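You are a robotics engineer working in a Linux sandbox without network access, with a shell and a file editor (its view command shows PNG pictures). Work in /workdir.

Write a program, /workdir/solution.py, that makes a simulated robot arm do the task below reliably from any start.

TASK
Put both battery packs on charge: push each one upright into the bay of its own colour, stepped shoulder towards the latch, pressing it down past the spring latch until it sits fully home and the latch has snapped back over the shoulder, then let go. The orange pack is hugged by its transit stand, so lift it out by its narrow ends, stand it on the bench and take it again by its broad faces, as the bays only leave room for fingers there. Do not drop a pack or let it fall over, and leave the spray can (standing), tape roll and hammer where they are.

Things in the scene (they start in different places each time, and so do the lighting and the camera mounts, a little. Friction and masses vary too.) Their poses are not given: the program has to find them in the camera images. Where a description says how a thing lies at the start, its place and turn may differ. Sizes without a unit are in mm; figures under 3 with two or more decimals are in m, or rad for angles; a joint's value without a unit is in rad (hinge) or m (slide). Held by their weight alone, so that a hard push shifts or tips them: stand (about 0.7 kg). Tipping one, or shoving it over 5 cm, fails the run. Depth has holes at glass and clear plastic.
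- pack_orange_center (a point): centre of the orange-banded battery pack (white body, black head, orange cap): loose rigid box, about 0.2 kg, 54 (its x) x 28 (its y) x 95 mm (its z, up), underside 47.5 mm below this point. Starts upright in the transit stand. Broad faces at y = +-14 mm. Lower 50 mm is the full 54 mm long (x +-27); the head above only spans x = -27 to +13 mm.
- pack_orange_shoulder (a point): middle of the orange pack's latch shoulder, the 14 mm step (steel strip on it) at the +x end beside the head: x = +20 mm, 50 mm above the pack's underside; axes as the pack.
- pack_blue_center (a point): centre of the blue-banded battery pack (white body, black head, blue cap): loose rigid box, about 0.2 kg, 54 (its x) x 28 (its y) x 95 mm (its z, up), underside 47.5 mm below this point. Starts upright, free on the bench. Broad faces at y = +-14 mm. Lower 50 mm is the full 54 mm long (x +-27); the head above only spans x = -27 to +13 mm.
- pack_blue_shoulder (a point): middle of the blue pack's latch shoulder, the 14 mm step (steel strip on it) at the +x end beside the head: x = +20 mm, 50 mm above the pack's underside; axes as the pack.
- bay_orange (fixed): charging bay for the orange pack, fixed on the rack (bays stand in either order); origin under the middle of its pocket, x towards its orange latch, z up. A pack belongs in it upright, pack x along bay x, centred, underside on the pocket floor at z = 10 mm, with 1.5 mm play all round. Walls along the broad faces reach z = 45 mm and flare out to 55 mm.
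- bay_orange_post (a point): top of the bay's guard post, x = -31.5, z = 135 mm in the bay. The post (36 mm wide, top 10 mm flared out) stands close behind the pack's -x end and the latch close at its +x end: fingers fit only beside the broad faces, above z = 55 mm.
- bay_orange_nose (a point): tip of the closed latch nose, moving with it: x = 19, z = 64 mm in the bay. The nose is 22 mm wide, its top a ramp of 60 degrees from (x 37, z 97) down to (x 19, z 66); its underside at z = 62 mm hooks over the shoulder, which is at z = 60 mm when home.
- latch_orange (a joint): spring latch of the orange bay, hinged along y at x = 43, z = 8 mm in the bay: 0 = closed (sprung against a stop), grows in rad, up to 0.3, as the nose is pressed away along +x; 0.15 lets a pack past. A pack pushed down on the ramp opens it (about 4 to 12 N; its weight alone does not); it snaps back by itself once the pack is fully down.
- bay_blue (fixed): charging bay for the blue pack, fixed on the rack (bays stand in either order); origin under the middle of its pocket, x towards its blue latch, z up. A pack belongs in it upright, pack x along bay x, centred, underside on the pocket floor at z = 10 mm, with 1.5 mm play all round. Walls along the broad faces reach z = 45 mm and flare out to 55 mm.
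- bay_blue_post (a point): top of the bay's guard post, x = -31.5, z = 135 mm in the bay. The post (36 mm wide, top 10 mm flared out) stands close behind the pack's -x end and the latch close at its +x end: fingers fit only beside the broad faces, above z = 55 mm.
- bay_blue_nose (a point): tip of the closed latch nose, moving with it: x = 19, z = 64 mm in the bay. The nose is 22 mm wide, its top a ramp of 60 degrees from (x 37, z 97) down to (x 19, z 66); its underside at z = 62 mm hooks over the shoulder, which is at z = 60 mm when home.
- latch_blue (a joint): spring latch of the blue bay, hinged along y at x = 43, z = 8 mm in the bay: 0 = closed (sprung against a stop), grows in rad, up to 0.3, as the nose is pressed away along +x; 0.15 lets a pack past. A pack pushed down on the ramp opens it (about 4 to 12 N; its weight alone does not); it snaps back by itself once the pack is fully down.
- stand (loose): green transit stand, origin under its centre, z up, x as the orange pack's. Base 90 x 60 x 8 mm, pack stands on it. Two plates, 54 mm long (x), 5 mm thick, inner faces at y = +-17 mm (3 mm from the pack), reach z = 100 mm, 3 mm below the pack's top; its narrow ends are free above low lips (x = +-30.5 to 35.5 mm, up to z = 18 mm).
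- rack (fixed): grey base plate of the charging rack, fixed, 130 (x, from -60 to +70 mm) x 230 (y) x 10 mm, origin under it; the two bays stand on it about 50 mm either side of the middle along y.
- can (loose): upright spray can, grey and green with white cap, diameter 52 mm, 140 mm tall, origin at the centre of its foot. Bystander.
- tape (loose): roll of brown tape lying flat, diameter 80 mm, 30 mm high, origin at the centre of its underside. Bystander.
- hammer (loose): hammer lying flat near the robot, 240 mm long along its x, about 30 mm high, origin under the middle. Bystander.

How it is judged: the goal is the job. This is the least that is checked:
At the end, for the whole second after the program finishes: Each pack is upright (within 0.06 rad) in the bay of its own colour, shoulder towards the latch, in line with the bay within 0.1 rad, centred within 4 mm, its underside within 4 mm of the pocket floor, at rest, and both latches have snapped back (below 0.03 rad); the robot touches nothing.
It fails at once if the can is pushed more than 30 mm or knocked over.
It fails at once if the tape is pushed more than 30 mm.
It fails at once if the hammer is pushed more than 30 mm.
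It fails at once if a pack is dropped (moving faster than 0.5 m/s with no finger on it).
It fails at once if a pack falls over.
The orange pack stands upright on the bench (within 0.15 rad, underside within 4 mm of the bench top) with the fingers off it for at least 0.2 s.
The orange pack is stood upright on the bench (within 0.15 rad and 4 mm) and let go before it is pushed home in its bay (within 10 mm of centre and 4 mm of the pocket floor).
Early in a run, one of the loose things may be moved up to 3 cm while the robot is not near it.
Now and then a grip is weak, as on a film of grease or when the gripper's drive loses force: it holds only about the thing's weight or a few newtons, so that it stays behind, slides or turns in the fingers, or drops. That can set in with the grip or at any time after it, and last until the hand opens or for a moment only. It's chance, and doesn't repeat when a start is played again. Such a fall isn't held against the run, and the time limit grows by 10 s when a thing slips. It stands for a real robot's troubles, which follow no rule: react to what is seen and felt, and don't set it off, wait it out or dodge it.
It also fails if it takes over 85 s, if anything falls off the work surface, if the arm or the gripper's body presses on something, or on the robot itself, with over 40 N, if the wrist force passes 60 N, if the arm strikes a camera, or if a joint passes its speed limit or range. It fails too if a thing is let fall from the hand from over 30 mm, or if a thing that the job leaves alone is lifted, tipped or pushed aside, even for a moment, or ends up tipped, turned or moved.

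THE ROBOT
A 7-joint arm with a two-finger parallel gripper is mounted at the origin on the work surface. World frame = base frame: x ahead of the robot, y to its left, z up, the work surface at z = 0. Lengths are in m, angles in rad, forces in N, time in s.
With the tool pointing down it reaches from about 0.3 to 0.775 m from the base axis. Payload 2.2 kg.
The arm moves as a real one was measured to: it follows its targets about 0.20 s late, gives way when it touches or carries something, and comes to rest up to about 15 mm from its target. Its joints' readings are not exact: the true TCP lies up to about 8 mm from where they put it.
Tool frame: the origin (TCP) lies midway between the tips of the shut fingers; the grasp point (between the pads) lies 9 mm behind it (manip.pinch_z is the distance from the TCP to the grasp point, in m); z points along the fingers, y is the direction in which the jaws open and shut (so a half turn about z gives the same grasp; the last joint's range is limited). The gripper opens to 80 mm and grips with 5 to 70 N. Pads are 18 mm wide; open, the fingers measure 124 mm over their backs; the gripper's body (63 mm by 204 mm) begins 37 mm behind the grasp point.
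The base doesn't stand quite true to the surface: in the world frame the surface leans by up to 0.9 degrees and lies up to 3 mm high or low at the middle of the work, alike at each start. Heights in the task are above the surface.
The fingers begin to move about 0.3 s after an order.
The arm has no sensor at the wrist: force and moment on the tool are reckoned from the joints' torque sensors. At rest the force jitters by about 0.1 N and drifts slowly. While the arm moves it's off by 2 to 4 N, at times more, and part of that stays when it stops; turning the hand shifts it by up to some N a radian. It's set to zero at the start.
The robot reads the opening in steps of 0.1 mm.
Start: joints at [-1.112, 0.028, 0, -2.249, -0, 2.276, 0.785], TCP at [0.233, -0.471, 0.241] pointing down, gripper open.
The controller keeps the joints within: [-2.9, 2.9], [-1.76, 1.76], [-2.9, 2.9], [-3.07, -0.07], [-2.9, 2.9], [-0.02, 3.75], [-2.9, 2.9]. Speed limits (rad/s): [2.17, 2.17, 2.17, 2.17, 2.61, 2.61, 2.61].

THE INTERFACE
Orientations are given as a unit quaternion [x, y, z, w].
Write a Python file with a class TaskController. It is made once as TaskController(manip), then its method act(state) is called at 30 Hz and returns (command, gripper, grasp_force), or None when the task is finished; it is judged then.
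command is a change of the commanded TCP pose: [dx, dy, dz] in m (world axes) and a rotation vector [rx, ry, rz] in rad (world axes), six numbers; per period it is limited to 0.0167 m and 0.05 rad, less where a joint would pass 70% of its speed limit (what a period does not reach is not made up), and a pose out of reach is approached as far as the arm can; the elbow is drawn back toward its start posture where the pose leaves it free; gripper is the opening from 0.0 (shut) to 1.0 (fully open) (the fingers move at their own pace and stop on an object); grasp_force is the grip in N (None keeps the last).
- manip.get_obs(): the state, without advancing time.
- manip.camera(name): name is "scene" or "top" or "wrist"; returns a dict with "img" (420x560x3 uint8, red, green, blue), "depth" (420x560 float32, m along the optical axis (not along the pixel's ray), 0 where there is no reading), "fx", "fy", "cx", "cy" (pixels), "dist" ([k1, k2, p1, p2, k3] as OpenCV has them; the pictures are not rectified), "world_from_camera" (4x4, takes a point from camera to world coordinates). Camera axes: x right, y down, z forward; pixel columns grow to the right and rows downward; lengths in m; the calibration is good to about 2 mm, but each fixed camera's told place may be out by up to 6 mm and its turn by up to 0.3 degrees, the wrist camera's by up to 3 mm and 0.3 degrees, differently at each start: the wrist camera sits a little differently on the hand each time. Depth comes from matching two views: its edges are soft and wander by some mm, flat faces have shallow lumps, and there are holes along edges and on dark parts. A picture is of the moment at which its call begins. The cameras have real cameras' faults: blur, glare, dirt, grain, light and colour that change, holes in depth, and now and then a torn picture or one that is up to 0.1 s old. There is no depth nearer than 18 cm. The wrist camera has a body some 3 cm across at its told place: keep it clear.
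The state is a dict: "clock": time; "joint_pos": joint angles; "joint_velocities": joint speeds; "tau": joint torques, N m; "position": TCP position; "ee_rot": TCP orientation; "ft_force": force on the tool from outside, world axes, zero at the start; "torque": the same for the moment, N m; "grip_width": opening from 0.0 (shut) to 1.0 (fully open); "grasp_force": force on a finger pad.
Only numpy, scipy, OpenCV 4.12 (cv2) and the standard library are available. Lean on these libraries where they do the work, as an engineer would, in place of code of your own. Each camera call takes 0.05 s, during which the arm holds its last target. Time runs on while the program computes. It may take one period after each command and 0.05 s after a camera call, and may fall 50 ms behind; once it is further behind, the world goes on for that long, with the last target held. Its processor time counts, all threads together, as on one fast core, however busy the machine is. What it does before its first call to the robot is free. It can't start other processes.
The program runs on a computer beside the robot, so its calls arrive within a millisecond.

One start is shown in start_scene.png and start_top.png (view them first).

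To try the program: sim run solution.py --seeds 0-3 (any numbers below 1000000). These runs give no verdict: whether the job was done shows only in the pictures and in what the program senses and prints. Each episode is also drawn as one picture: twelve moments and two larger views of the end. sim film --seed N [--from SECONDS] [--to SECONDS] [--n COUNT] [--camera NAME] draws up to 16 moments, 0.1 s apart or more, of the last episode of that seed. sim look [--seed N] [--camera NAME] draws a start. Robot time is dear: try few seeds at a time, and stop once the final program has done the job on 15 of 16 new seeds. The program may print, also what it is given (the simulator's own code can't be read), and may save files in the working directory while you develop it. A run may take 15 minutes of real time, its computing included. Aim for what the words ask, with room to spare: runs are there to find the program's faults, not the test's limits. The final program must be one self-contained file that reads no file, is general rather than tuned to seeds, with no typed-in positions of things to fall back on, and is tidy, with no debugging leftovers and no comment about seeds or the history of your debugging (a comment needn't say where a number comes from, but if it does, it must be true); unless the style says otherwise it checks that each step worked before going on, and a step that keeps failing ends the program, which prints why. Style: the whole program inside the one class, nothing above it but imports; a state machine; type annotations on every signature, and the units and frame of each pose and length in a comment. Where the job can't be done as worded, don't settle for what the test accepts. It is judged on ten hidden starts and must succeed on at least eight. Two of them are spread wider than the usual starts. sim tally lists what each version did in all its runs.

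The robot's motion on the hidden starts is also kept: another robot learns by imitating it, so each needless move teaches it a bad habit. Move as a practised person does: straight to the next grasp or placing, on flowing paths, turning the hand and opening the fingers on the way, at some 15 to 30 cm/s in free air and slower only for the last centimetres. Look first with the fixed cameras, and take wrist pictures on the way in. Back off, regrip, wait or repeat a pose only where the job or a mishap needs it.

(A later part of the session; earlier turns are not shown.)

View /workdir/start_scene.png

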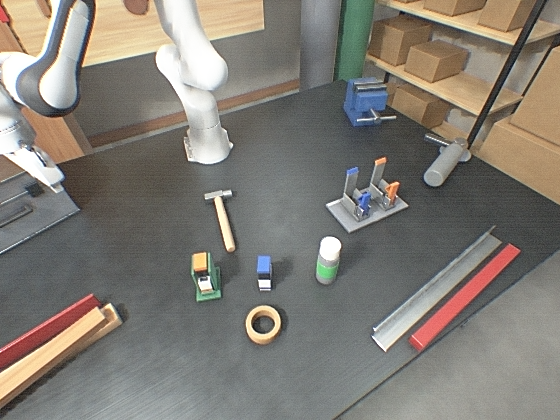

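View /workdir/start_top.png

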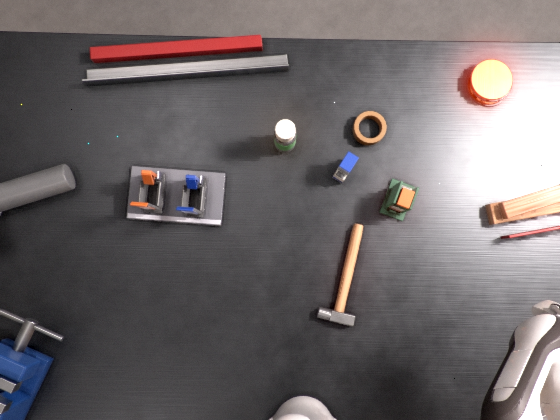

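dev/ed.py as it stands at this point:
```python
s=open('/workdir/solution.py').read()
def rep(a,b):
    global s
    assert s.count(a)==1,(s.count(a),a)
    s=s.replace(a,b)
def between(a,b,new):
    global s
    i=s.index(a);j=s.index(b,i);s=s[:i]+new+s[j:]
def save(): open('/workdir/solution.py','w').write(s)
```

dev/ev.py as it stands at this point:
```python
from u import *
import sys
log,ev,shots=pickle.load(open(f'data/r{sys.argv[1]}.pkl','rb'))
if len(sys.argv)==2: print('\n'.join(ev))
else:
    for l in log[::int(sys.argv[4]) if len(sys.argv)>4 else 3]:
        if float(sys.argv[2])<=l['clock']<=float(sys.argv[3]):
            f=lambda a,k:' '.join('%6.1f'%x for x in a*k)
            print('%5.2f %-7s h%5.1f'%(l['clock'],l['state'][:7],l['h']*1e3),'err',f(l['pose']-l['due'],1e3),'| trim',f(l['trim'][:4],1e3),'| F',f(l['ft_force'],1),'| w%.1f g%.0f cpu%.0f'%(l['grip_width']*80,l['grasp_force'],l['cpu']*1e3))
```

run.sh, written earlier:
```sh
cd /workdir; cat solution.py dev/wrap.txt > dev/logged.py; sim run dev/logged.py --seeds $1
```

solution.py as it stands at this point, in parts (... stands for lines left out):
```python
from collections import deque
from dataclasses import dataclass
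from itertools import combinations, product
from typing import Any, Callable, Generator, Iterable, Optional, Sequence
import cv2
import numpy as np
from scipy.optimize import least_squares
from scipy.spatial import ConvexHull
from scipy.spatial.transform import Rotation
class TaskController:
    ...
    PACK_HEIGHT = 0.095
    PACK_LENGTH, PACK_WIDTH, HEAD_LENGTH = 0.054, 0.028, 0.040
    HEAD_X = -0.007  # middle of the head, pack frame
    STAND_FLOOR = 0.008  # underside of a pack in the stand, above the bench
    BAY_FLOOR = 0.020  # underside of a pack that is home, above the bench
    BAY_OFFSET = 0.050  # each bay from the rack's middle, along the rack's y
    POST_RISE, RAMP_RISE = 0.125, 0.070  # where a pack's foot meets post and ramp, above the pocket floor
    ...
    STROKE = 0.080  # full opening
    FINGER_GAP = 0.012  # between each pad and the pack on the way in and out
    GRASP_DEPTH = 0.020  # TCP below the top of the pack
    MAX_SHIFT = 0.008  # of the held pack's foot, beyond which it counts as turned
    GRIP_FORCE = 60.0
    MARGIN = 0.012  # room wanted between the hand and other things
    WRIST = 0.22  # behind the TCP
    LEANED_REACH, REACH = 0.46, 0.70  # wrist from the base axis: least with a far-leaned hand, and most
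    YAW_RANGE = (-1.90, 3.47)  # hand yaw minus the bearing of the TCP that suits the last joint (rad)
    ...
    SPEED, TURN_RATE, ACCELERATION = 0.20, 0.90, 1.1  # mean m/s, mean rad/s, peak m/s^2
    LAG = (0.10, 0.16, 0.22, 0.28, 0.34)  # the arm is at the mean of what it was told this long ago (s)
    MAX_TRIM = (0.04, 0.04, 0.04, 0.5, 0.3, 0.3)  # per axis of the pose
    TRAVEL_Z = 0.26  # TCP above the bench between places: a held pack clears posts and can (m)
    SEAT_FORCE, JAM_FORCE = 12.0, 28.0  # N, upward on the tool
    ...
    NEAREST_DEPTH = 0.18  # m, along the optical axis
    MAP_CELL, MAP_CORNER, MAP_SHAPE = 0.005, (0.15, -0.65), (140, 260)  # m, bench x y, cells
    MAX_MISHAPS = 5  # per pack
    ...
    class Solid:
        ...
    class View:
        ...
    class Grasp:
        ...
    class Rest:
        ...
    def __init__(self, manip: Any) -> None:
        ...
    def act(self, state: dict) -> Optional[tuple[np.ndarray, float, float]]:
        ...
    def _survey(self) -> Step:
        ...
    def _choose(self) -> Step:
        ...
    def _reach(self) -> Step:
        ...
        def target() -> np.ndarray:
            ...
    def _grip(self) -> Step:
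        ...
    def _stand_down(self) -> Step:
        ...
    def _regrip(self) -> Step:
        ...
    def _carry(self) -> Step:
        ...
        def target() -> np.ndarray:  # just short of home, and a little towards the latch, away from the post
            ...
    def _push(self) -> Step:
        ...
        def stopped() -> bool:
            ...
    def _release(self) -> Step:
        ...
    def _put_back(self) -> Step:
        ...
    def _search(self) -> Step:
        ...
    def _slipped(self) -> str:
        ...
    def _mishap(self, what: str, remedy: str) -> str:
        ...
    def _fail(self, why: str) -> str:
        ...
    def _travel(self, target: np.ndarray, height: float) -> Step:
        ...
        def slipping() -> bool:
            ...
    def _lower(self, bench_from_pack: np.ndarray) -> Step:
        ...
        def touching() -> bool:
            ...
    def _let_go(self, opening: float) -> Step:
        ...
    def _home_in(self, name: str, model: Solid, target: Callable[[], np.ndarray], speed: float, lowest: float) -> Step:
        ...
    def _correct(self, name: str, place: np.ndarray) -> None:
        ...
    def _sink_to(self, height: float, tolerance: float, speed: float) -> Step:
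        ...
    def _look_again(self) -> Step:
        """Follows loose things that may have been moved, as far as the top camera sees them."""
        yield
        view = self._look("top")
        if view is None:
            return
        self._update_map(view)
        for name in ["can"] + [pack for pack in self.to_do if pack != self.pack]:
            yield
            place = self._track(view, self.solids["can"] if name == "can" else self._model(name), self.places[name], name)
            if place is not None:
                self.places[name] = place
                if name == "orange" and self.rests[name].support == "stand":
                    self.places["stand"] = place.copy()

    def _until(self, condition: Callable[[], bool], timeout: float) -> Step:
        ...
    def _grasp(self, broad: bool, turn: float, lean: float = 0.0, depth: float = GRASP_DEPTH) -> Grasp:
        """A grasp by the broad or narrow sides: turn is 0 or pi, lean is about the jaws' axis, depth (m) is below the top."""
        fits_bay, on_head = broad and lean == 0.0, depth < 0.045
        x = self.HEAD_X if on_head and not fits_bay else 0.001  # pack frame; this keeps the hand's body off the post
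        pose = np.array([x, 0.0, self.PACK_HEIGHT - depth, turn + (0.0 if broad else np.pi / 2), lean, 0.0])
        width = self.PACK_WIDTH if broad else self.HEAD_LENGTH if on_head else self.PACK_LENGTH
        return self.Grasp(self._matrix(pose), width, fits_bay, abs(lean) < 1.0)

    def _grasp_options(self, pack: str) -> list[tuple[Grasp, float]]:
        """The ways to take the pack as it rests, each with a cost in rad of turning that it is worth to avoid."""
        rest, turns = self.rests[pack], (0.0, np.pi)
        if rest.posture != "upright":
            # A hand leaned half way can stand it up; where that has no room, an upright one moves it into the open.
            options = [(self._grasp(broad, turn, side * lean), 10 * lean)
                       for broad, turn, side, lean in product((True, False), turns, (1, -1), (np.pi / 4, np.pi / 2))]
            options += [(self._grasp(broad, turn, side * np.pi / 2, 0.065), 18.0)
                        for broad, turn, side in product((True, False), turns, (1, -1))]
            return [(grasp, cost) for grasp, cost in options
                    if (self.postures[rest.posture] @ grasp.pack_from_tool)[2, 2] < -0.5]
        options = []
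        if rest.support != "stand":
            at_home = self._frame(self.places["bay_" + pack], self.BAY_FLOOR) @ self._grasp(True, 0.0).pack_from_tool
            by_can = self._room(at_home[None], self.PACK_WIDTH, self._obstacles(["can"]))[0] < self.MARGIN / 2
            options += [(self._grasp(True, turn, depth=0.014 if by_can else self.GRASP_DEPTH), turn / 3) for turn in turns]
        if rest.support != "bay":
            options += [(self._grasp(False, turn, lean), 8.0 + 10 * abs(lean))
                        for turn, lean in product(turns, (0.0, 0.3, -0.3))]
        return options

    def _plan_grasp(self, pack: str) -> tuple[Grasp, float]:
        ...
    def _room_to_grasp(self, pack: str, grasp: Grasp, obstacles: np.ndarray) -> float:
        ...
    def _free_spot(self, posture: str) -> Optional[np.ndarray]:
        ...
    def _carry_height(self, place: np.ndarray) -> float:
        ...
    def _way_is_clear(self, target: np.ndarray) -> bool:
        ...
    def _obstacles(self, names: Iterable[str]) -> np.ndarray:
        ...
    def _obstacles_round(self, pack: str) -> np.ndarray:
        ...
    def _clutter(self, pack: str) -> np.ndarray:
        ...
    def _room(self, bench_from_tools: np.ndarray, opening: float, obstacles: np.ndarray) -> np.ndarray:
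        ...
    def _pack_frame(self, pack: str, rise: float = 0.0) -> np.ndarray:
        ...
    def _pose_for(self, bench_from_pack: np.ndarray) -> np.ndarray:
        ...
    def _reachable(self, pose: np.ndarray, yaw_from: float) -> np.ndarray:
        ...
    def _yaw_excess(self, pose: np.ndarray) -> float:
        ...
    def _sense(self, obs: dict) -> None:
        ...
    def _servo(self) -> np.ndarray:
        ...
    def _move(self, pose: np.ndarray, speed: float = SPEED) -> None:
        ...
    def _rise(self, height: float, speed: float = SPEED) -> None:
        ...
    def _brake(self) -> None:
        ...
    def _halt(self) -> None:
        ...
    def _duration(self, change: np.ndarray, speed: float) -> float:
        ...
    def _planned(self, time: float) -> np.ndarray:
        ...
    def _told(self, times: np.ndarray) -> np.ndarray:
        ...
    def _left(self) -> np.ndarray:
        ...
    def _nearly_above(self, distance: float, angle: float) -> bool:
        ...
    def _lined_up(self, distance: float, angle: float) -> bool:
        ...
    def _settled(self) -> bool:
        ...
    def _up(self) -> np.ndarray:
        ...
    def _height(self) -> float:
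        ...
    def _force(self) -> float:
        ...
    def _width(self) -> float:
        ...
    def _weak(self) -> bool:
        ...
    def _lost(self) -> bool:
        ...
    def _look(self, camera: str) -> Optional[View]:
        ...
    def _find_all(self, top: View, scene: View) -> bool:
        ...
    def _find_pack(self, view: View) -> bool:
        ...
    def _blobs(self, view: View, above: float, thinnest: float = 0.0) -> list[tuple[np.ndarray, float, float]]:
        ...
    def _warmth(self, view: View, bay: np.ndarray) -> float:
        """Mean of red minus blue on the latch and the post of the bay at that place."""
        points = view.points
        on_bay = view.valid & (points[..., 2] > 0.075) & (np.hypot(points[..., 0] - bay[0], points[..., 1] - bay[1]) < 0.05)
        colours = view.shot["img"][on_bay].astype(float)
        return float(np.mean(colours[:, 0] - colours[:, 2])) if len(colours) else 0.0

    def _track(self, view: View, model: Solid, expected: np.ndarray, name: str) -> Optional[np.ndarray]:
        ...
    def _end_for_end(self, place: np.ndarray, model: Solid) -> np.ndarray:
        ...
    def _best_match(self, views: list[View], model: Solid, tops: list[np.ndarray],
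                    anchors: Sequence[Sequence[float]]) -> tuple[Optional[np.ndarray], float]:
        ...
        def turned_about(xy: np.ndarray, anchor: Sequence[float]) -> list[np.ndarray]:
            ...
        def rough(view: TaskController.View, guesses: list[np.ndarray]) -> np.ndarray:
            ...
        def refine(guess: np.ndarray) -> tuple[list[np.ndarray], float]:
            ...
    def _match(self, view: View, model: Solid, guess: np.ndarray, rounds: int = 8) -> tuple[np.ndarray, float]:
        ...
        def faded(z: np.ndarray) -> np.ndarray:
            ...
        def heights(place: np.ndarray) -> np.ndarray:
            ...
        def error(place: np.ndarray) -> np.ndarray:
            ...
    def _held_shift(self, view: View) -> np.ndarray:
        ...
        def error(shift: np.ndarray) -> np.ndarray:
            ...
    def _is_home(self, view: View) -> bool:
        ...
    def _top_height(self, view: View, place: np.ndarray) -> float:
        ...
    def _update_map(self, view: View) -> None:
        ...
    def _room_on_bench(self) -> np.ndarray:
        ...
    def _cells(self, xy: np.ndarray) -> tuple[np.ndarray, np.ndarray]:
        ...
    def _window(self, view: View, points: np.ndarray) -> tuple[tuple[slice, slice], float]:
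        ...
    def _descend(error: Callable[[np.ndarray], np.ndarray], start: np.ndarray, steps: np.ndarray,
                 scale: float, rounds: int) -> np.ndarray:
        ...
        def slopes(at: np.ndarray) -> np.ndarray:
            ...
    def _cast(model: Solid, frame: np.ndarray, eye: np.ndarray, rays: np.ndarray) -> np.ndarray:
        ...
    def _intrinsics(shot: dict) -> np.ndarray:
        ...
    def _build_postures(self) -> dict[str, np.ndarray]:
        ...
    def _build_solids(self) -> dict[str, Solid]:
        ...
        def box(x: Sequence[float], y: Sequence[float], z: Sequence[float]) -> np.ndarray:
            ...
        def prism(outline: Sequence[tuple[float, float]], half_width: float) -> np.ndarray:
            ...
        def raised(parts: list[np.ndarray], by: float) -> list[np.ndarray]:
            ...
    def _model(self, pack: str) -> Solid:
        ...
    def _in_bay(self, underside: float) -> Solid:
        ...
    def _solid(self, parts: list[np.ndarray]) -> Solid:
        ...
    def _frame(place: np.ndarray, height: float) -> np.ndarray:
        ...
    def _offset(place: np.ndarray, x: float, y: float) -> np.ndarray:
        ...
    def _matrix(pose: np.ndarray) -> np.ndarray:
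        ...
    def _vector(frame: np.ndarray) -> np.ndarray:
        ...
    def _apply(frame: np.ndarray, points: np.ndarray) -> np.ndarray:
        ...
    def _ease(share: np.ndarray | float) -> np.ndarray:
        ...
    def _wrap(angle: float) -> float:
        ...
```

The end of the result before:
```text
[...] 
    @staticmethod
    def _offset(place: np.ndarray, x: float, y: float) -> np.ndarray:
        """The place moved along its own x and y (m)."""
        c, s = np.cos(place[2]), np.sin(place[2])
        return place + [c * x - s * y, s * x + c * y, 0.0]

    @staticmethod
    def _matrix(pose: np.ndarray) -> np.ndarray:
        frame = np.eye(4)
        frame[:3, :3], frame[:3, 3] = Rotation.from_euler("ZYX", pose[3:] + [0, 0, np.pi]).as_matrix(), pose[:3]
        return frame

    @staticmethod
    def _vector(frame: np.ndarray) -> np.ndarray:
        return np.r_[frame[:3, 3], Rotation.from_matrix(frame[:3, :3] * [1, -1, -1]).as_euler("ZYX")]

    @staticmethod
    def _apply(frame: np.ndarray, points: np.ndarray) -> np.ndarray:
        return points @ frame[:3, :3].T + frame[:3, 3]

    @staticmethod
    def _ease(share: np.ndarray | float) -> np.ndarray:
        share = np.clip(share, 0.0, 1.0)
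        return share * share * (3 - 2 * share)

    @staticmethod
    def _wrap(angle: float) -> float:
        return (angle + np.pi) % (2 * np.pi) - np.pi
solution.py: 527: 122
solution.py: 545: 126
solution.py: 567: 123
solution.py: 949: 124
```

```bash
cd /workdir && cat > dev/e91.py <<'EOF'
from ed import *
rep('''            place = self._track(view, self.solids["can"] if name == "can" else self._model(name), self.places[name], name)
''','''            model = self.solids["can"] if name == "can" else self._model(name)
            place = self._track(view, model, self.places[name], name)
''')
rep('''"""A grasp by the broad or narrow sides: turn is 0 or pi, lean is about the jaws' axis, depth (m) is below the top."""''',
'''"""A grasp by the broad or narrow sides, depth (m) below the pack's top.

        Turn (rad) is 0 or pi about the pack's z, and lean (rad) is about the jaws' axis.
        """''')
rep('''            options += [(self._grasp(True, turn, depth=0.014 if by_can else self.GRASP_DEPTH), turn / 3) for turn in turns]
''','''            depth = 0.014 if by_can else self.GRASP_DEPTH
            options += [(self._grasp(True, turn, depth=depth), turn / 3) for turn in turns]
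''')
rep('''        on_bay = view.valid & (points[..., 2] > 0.075) & (np.hypot(points[..., 0] - bay[0], points[..., 1] - bay[1]) < 0.05)
        colours = view.shot["img"][on_bay].astype(float)
''','''        near_bay = np.hypot(points[..., 0] - bay[0], points[..., 1] - bay[1]) < 0.05
        colours = view.shot["img"][view.valid & near_bay & (points[..., 2] > 0.075)].astype(float)
''')
save()
EOF
python3 dev/e91.py; rm -f data/s[0-9]*_*; bash dev/run.sh 24,30,31,32 2>&1 | tail -30; for i in 39 40 41 42; do echo == $i; python3 dev/ev.py $i | grep -E "plan|->|home|spot" | cut -c1-170; done; sim tally | tail -8
```

```text
seed 24: ran (33.84 s, 0.24 s of it while the program computed)
  peaks (forces smoothed over 0.04 s; joint_speed as a share of its limit): {'wrist_N': 14.67, 'joint_speed': 0.7}
  printed:
    22.0 s, blue pack: the place chosen for it is taken.
    Both packs are home and latched.
    log 41
seed 30: ran (33.76 s, 0.23 s of it while the program computed)
  peaks (forces smoothed over 0.04 s; joint_speed as a share of its limit): {'wrist_N': 15.4, 'joint_speed': 0.47}
  printed:
    4.2 s, orange pack: the grip went weak.
    7.1 s, orange pack: the grip went weak.
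    Both packs are home and latched.
    log 42
seed 31: ran (26.98 s, 0.28 s of it while the program computed)
  peaks (forces smoothed over 0.04 s; joint_speed as a share of its limit): {'wrist_N': 13.53, 'joint_speed': 0.51}
  printed:
    Both packs are home and latched.
    log 39
seed 32: ran (27.43 s, 0.27 s of it while the program computed)
  peaks (forces smoothed over 0.04 s; joint_speed as a share of its limit): {'wrist_N': 17.02, 'joint_speed': 0.47}
  printed:
    Both packs are home and latched.
    log 40
seed 24 drawn, picture: /workdir/pics/film_62_24.png
seed 30 drawn, picture: /workdir/pics/film_62_30.png
seed 31 drawn, picture: /workdir/pics/film_62_31.png
seed 32 drawn, picture: /workdir/pics/film_62_32.png
4 run
== 39
0.00 choose plan orange False [-0.  0. -1.] 0.0895 doubt [0. 0.] dis [0. 0.]
0.00 choose plan blue True [ 0. -0. -1.] 0.0316 doubt [0. 0.] dis [0. 0.]
0.00 choose -> orange False [-0.  0. -1.] [-0. -1.  0.]
0.42 reach -> orange False [-0.  0. -1.] [-0. -1.  0.]
3.15 grip -> orange False [-0.  0. -1.] [-0. -1.  0.]
3.77 stand_down spot [0.39   0.11   0.0458]
3.77 stand_down -> orange False [-0.  0. -1.] [-0. -1.  0.]
7.72 regrip plan orange True [ 0. -0. -1.] 0.0467 doubt [-0.0055 -0.0061] dis [0. 0.]
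7.72 regrip -> orange True [ 0. -0. -1.] [1. 0. 0.]
9.48 grip -> orange True [ 0. -0. -1.] [1. 0. 0.]
10.22 carry -> orange True [ 0. -0. -1.] [1. 0. 0.]
12.82 push -> orange True [ 0. -0. -1.] [1. 0. 0.]
14.45 release -> orange True [ 0. -0. -1.] [1. 0. 0.]
15.03 release plan blue True [ 0. -0. -1.] 0.0454 doubt [0. 0.] dis [ 0.0027 -0.0016]
15.70 release #13 home True [0.5037 0.255  0.0131] 0.0449 0.1259 0.1157
15.70 choose plan blue True [ 0. -0. -1.] 0.0454 doubt [0. 0.] dis [ 0.0027 -0.0016]
15.70 choose -> blue True [ 0. -0. -1.] [1. 0. 0.]
15.78 reach -> blue True [ 0. -0. -1.] [1. 0. 0.]
18.38 grip -> blue True [ 0. -0. -1.] [1. 0. 0.]
18.98 carry -> blue True [ 0. -0. -1.] [1. 0. 0.]
22.77 push -> blue True [ 0. -0. -1.] [1. 0. 0.]
24.40 release -> blue True [ 0. -0. -1.] [1. 0. 0.]
25.63 release #23 home True [0.503  0.3536 0.003 ] 0.0423 0.1164 0.1155
25.63 done -> blue True [ 0. -0. -1.] [1. 0. 0.]
== 40
0.00 choose plan orange False [-0.  0. -1.] 0.1932 doubt [0. 0.] dis [0. 0.]
0.00 choose plan blue True [ 0. -0. -1.] 0.03 doubt [0. 0.] dis [0. 0.]
0.00 choose -> orange False [-0.  0. -1.] [-0. -1.  0.]
0.40 reach -> orange False [-0.  0. -1.] [-0. -1.  0.]
3.25 grip -> orange False [-0.  0. -1.] [-0. -1.  0.]
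3.87 stand_down spot [ 0.52   -0.175  -0.1074]
3.87 stand_down -> orange False [-0.  0. -1.] [-0. -1.  0.]
7.45 regrip plan orange True [ 0. -0. -1.] 0.0211 doubt [ 0.0093 -0.0147] dis [0. 0.]
7.45 regrip -> orange True [ 0. -0. -1.] [1. 0. 0.]
9.22 grip -> orange True [ 0. -0. -1.] [1. 0. 0.]
9.95 carry -> orange True [ 0. -0. -1.] [1. 0. 0.]
13.90 push -> orange True [ 0. -0. -1.] [1. 0. 0.]
15.67 release -> orange True [ 0. -0. -1.] [1. 0. 0.]
16.25 release plan blue True [ 0. -0. -1.] 0.0193 doubt [0. 0.] dis [ 0.0105 -0.0013]
16.92 release #15 home True [ 0.4782  0.3159 -0.0866] 0.0418 0.1258 0.1156
16.92 choose plan blue True [ 0. -0. -1.] 0.0193 doubt [0. 0.] dis [ 0.0105 -0.0013]
16.92 choose -> blue True [ 0. -0. -1.] [1. 0. 0.]
17.00 reach -> blue True [ 0. -0. -1.] [1. 0. 0.]
19.60 grip -> blue True [ 0. -0. -1.] [1. 0. 0.]
20.20 carry -> blue True [ 0. -0. -1.] [1. 0. 0.]
23.18 push -> blue True [ 0. -0. -1.] [1. 0. 0.]
24.82 release -> blue True [ 0. -0. -1.] [1. 0. 0.]
26.08 release #23 home True [ 0.4681  0.2107 -0.0989] 0.0414 0.1 0.1154
26.08 done -> blue True [ 0. -0. -1.] [1. 0. 0.]
== 41
0.00 choose plan orange False [-0.  0. -1.] 0.203 doubt [0. 0.] dis [0. 0.]
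0.00 choose plan blue False [ 0. -0. -1.] 0.012 doubt [0. 0.] dis [0. 0.]
0.00 choose -> orange False [-0.  0. -1.] [-0. -1.  0.]
0.38 reach -> orange False [-0.  0. -1.] [-0. -1.  0.]
3.36 grip -> orange False [-0.  0. -1.] [-0. -1.  0.]
3.98 stand_down spot [ 0.575  -0.175   0.0446]
3.98 stand_down -> orange False [-0.  0. -1.] [-0. -1.  0.]
7.66 regrip plan orange True [ 0. -0. -1.] 0.021 doubt [ 0.0122 -0.0191] dis [0. 0.]
7.66 regrip -> orange True [ 0. -0. -1.] [1. 0. 0.]
9.43 grip -> orange True [ 0. -0. -1.] [1. 0. 0.]
10.12 carry -> orange True [ 0. -0. -1.] [1. 0. 0.]
13.44 push -> orange True [ 0. -0. -1.] [1. 0. 0.]
15.07 release -> orange True [ 0. -0. -1.] [1. 0. 0.]
15.66 release plan blue False [ 0.      0.2955 -0.9553] 0.0123 doubt [0. 0.] dis [ 0.0165 -0.0037]
16.32 release #15 home True [0.62   0.1734 0.0283] 0.0453 0.1222 0.1156
16.32 choose plan blue False [ 0.      0.2955 -0.9553] 0.0123 doubt [0. 0.] dis [ 0.0165 -0.0037]
16.32 choose -> blue False [ 0.      0.2955 -0.9553] [0.     0.9553 0.2955]
16.41 reach -> blue False [ 0.      0.2955 -0.9553] [0.     0.9553 0.2955]
18.41 grip -> blue False [ 0.      0.2955 -0.9553] [0.     0.9553 0.2955]
19.12 stand_down spot [0.52   0.03   0.0446]
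19.12 stand_down -> blue False [ 0.      0.2955 -0.9553] [0.     0.9553 0.2955]
21.99 stand_down spot [0.465  0.08   0.0446]
24.39 regrip plan blue True [ 0. -0. -1.] 0.0565 doubt [-0.0001 -0.0068] dis [ 0.0165 -0.0037]
24.39 regrip -> blue True [ 0. -0. -1.] [1. 0. 0.]
26.19 grip -> blue True [ 0. -0. -1.] [1. 0. 0.]
27.06 carry -> blue True [ 0. -0. -1.] [1. 0. 0.]
29.86 push -> blue True [ 0. -0. -1.] [1. 0. 0.]
31.23 release -> blue True [ 0. -0. -1.] [1. 0. 0.]
32.49 release #27 home True [0.6181 0.2727 0.0346] 0.0339 0.1294 0.1156
32.49 done -> blue True [ 0. -0. -1.] [1. 0. 0.]
== 42
0.00 choose plan orange False [-0.  0. -1.] 0.2156 doubt [0. 0.] dis [0. 0.]
0.00 choose plan blue True [ 0. -0. -1.] 0.1148 doubt [0. 0.] dis [0. 0.]
0.00 choose -> orange False [-0.  0. -1.] [-0. -1.  0.]
0.36 reach -> orange False [-0.  0. -1.] [-0. -1.  0.]
3.34 grip -> orange False [-0.  0. -1.] [-0. -1.  0.]
3.96 stand_down spot [ 0.555  -0.1     0.0152]
3.96 stand_down -> orange False [-0.  0. -1.] [-0. -1.  0.]
4.16 put_back -> orange False [-0.  0. -1.] [-0. -1.  0.]
6.26 grip -> orange False [-0.  0. -1.] [-0. -1.  0.]
6.88 stand_down spot [ 0.545  -0.11    0.0152]
6.88 stand_down -> orange False [-0.  0. -1.] [-0. -1.  0.]
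7.08 put_back -> orange False [-0.  0. -1.] [-0. -1.  0.]
8.97 grip -> orange False [-0.  0. -1.] [-0. -1.  0.]
9.59 stand_down spot [ 0.55   -0.105   0.0152]
9.59 stand_down -> orange False [-0.  0. -1.] [-0. -1.  0.]
13.47 regrip plan orange True [ 0. -0. -1.] 0.033 doubt [ 0.0107 -0.0035] dis [0. 0.]
13.47 regrip -> orange True [ 0. -0. -1.] [1. 0. 0.]
15.24 grip -> orange True [ 0. -0. -1.] [1. 0. 0.]
15.94 carry -> orange True [ 0. -0. -1.] [1. 0. 0.]
19.49 push -> orange True [ 0. -0. -1.] [1. 0. 0.]
21.32 release -> orange True [ 0. -0. -1.] [1. 0. 0.]
21.91 release plan blue True [ 0. -0. -1.] 0.0954 doubt [0. 0.] dis [0.0148 0.006 ]
22.57 release #17 home True [0.5628 0.3177 0.0937] 0.0409 0.111 0.1154
22.57 choose plan blue True [ 0. -0. -1.] 0.0954 doubt [0. 0.] dis [0.0148 0.006 ]
22.57 choose -> blue True [ 0. -0. -1.] [1. 0. 0.]
22.66 reach -> blue True [ 0. -0. -1.] [1. 0. 0.]
25.32 grip -> blue True [ 0. -0. -1.] [1. 0. 0.]
26.09 carry -> blue True [ 0. -0. -1.] [1. 0. 0.]
29.27 push -> blue True [ 0. -0. -1.] [1. 0. 0.]
31.18 release -> blue True [ 0. -0. -1.] [1. 0. 0.]
32.41 release #27 home True [0.5659 0.2142 0.0859] 0.0393 0.1158 0.1152
32.41 done -> blue True [ 0. -0. -1.] [1. 0. 0.]
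version 13, dev/dropped.py: 3 runs, on seeds 20-21,23; peak wrist force 16 N, highest fall 149 mm, largest shift of a thing to be left alone 5 mm
version 14, dev/dropped.py: 2 runs, on seeds 20,23; peak wrist force 14 N, highest fall 145 mm, largest shift of a thing to be left alone 0 mm
version 15, dev/dropped.py: 2 runs, on seeds 24-25; peak wrist force 19 N, highest fall 74 mm, largest shift of a thing to be left alone 6 mm
version 16, dev/dropped.py: 2 runs, on seeds 26-27; peak wrist force 17 N, highest fall 3 mm, largest shift of a thing to be left alone 0 mm
version 17, dev/dropped.py: 2 runs, on seeds 24,28; peak wrist force 15 N, highest fall 18 mm, largest shift of a thing to be left alone 2 mm
version 18, dev/dropped.py: 1 runs, on seeds 29; peak wrist force 17 N, highest fall 7 mm, largest shift of a thing to be left alone 0 mm
version 19, dev/logged.py: 4 runs, on seeds 24,30-32; peak wrist force 17 N, highest fall 0 mm, largest shift of a thing to be left alone 2 mm
The program as it stands hasn't run.
```

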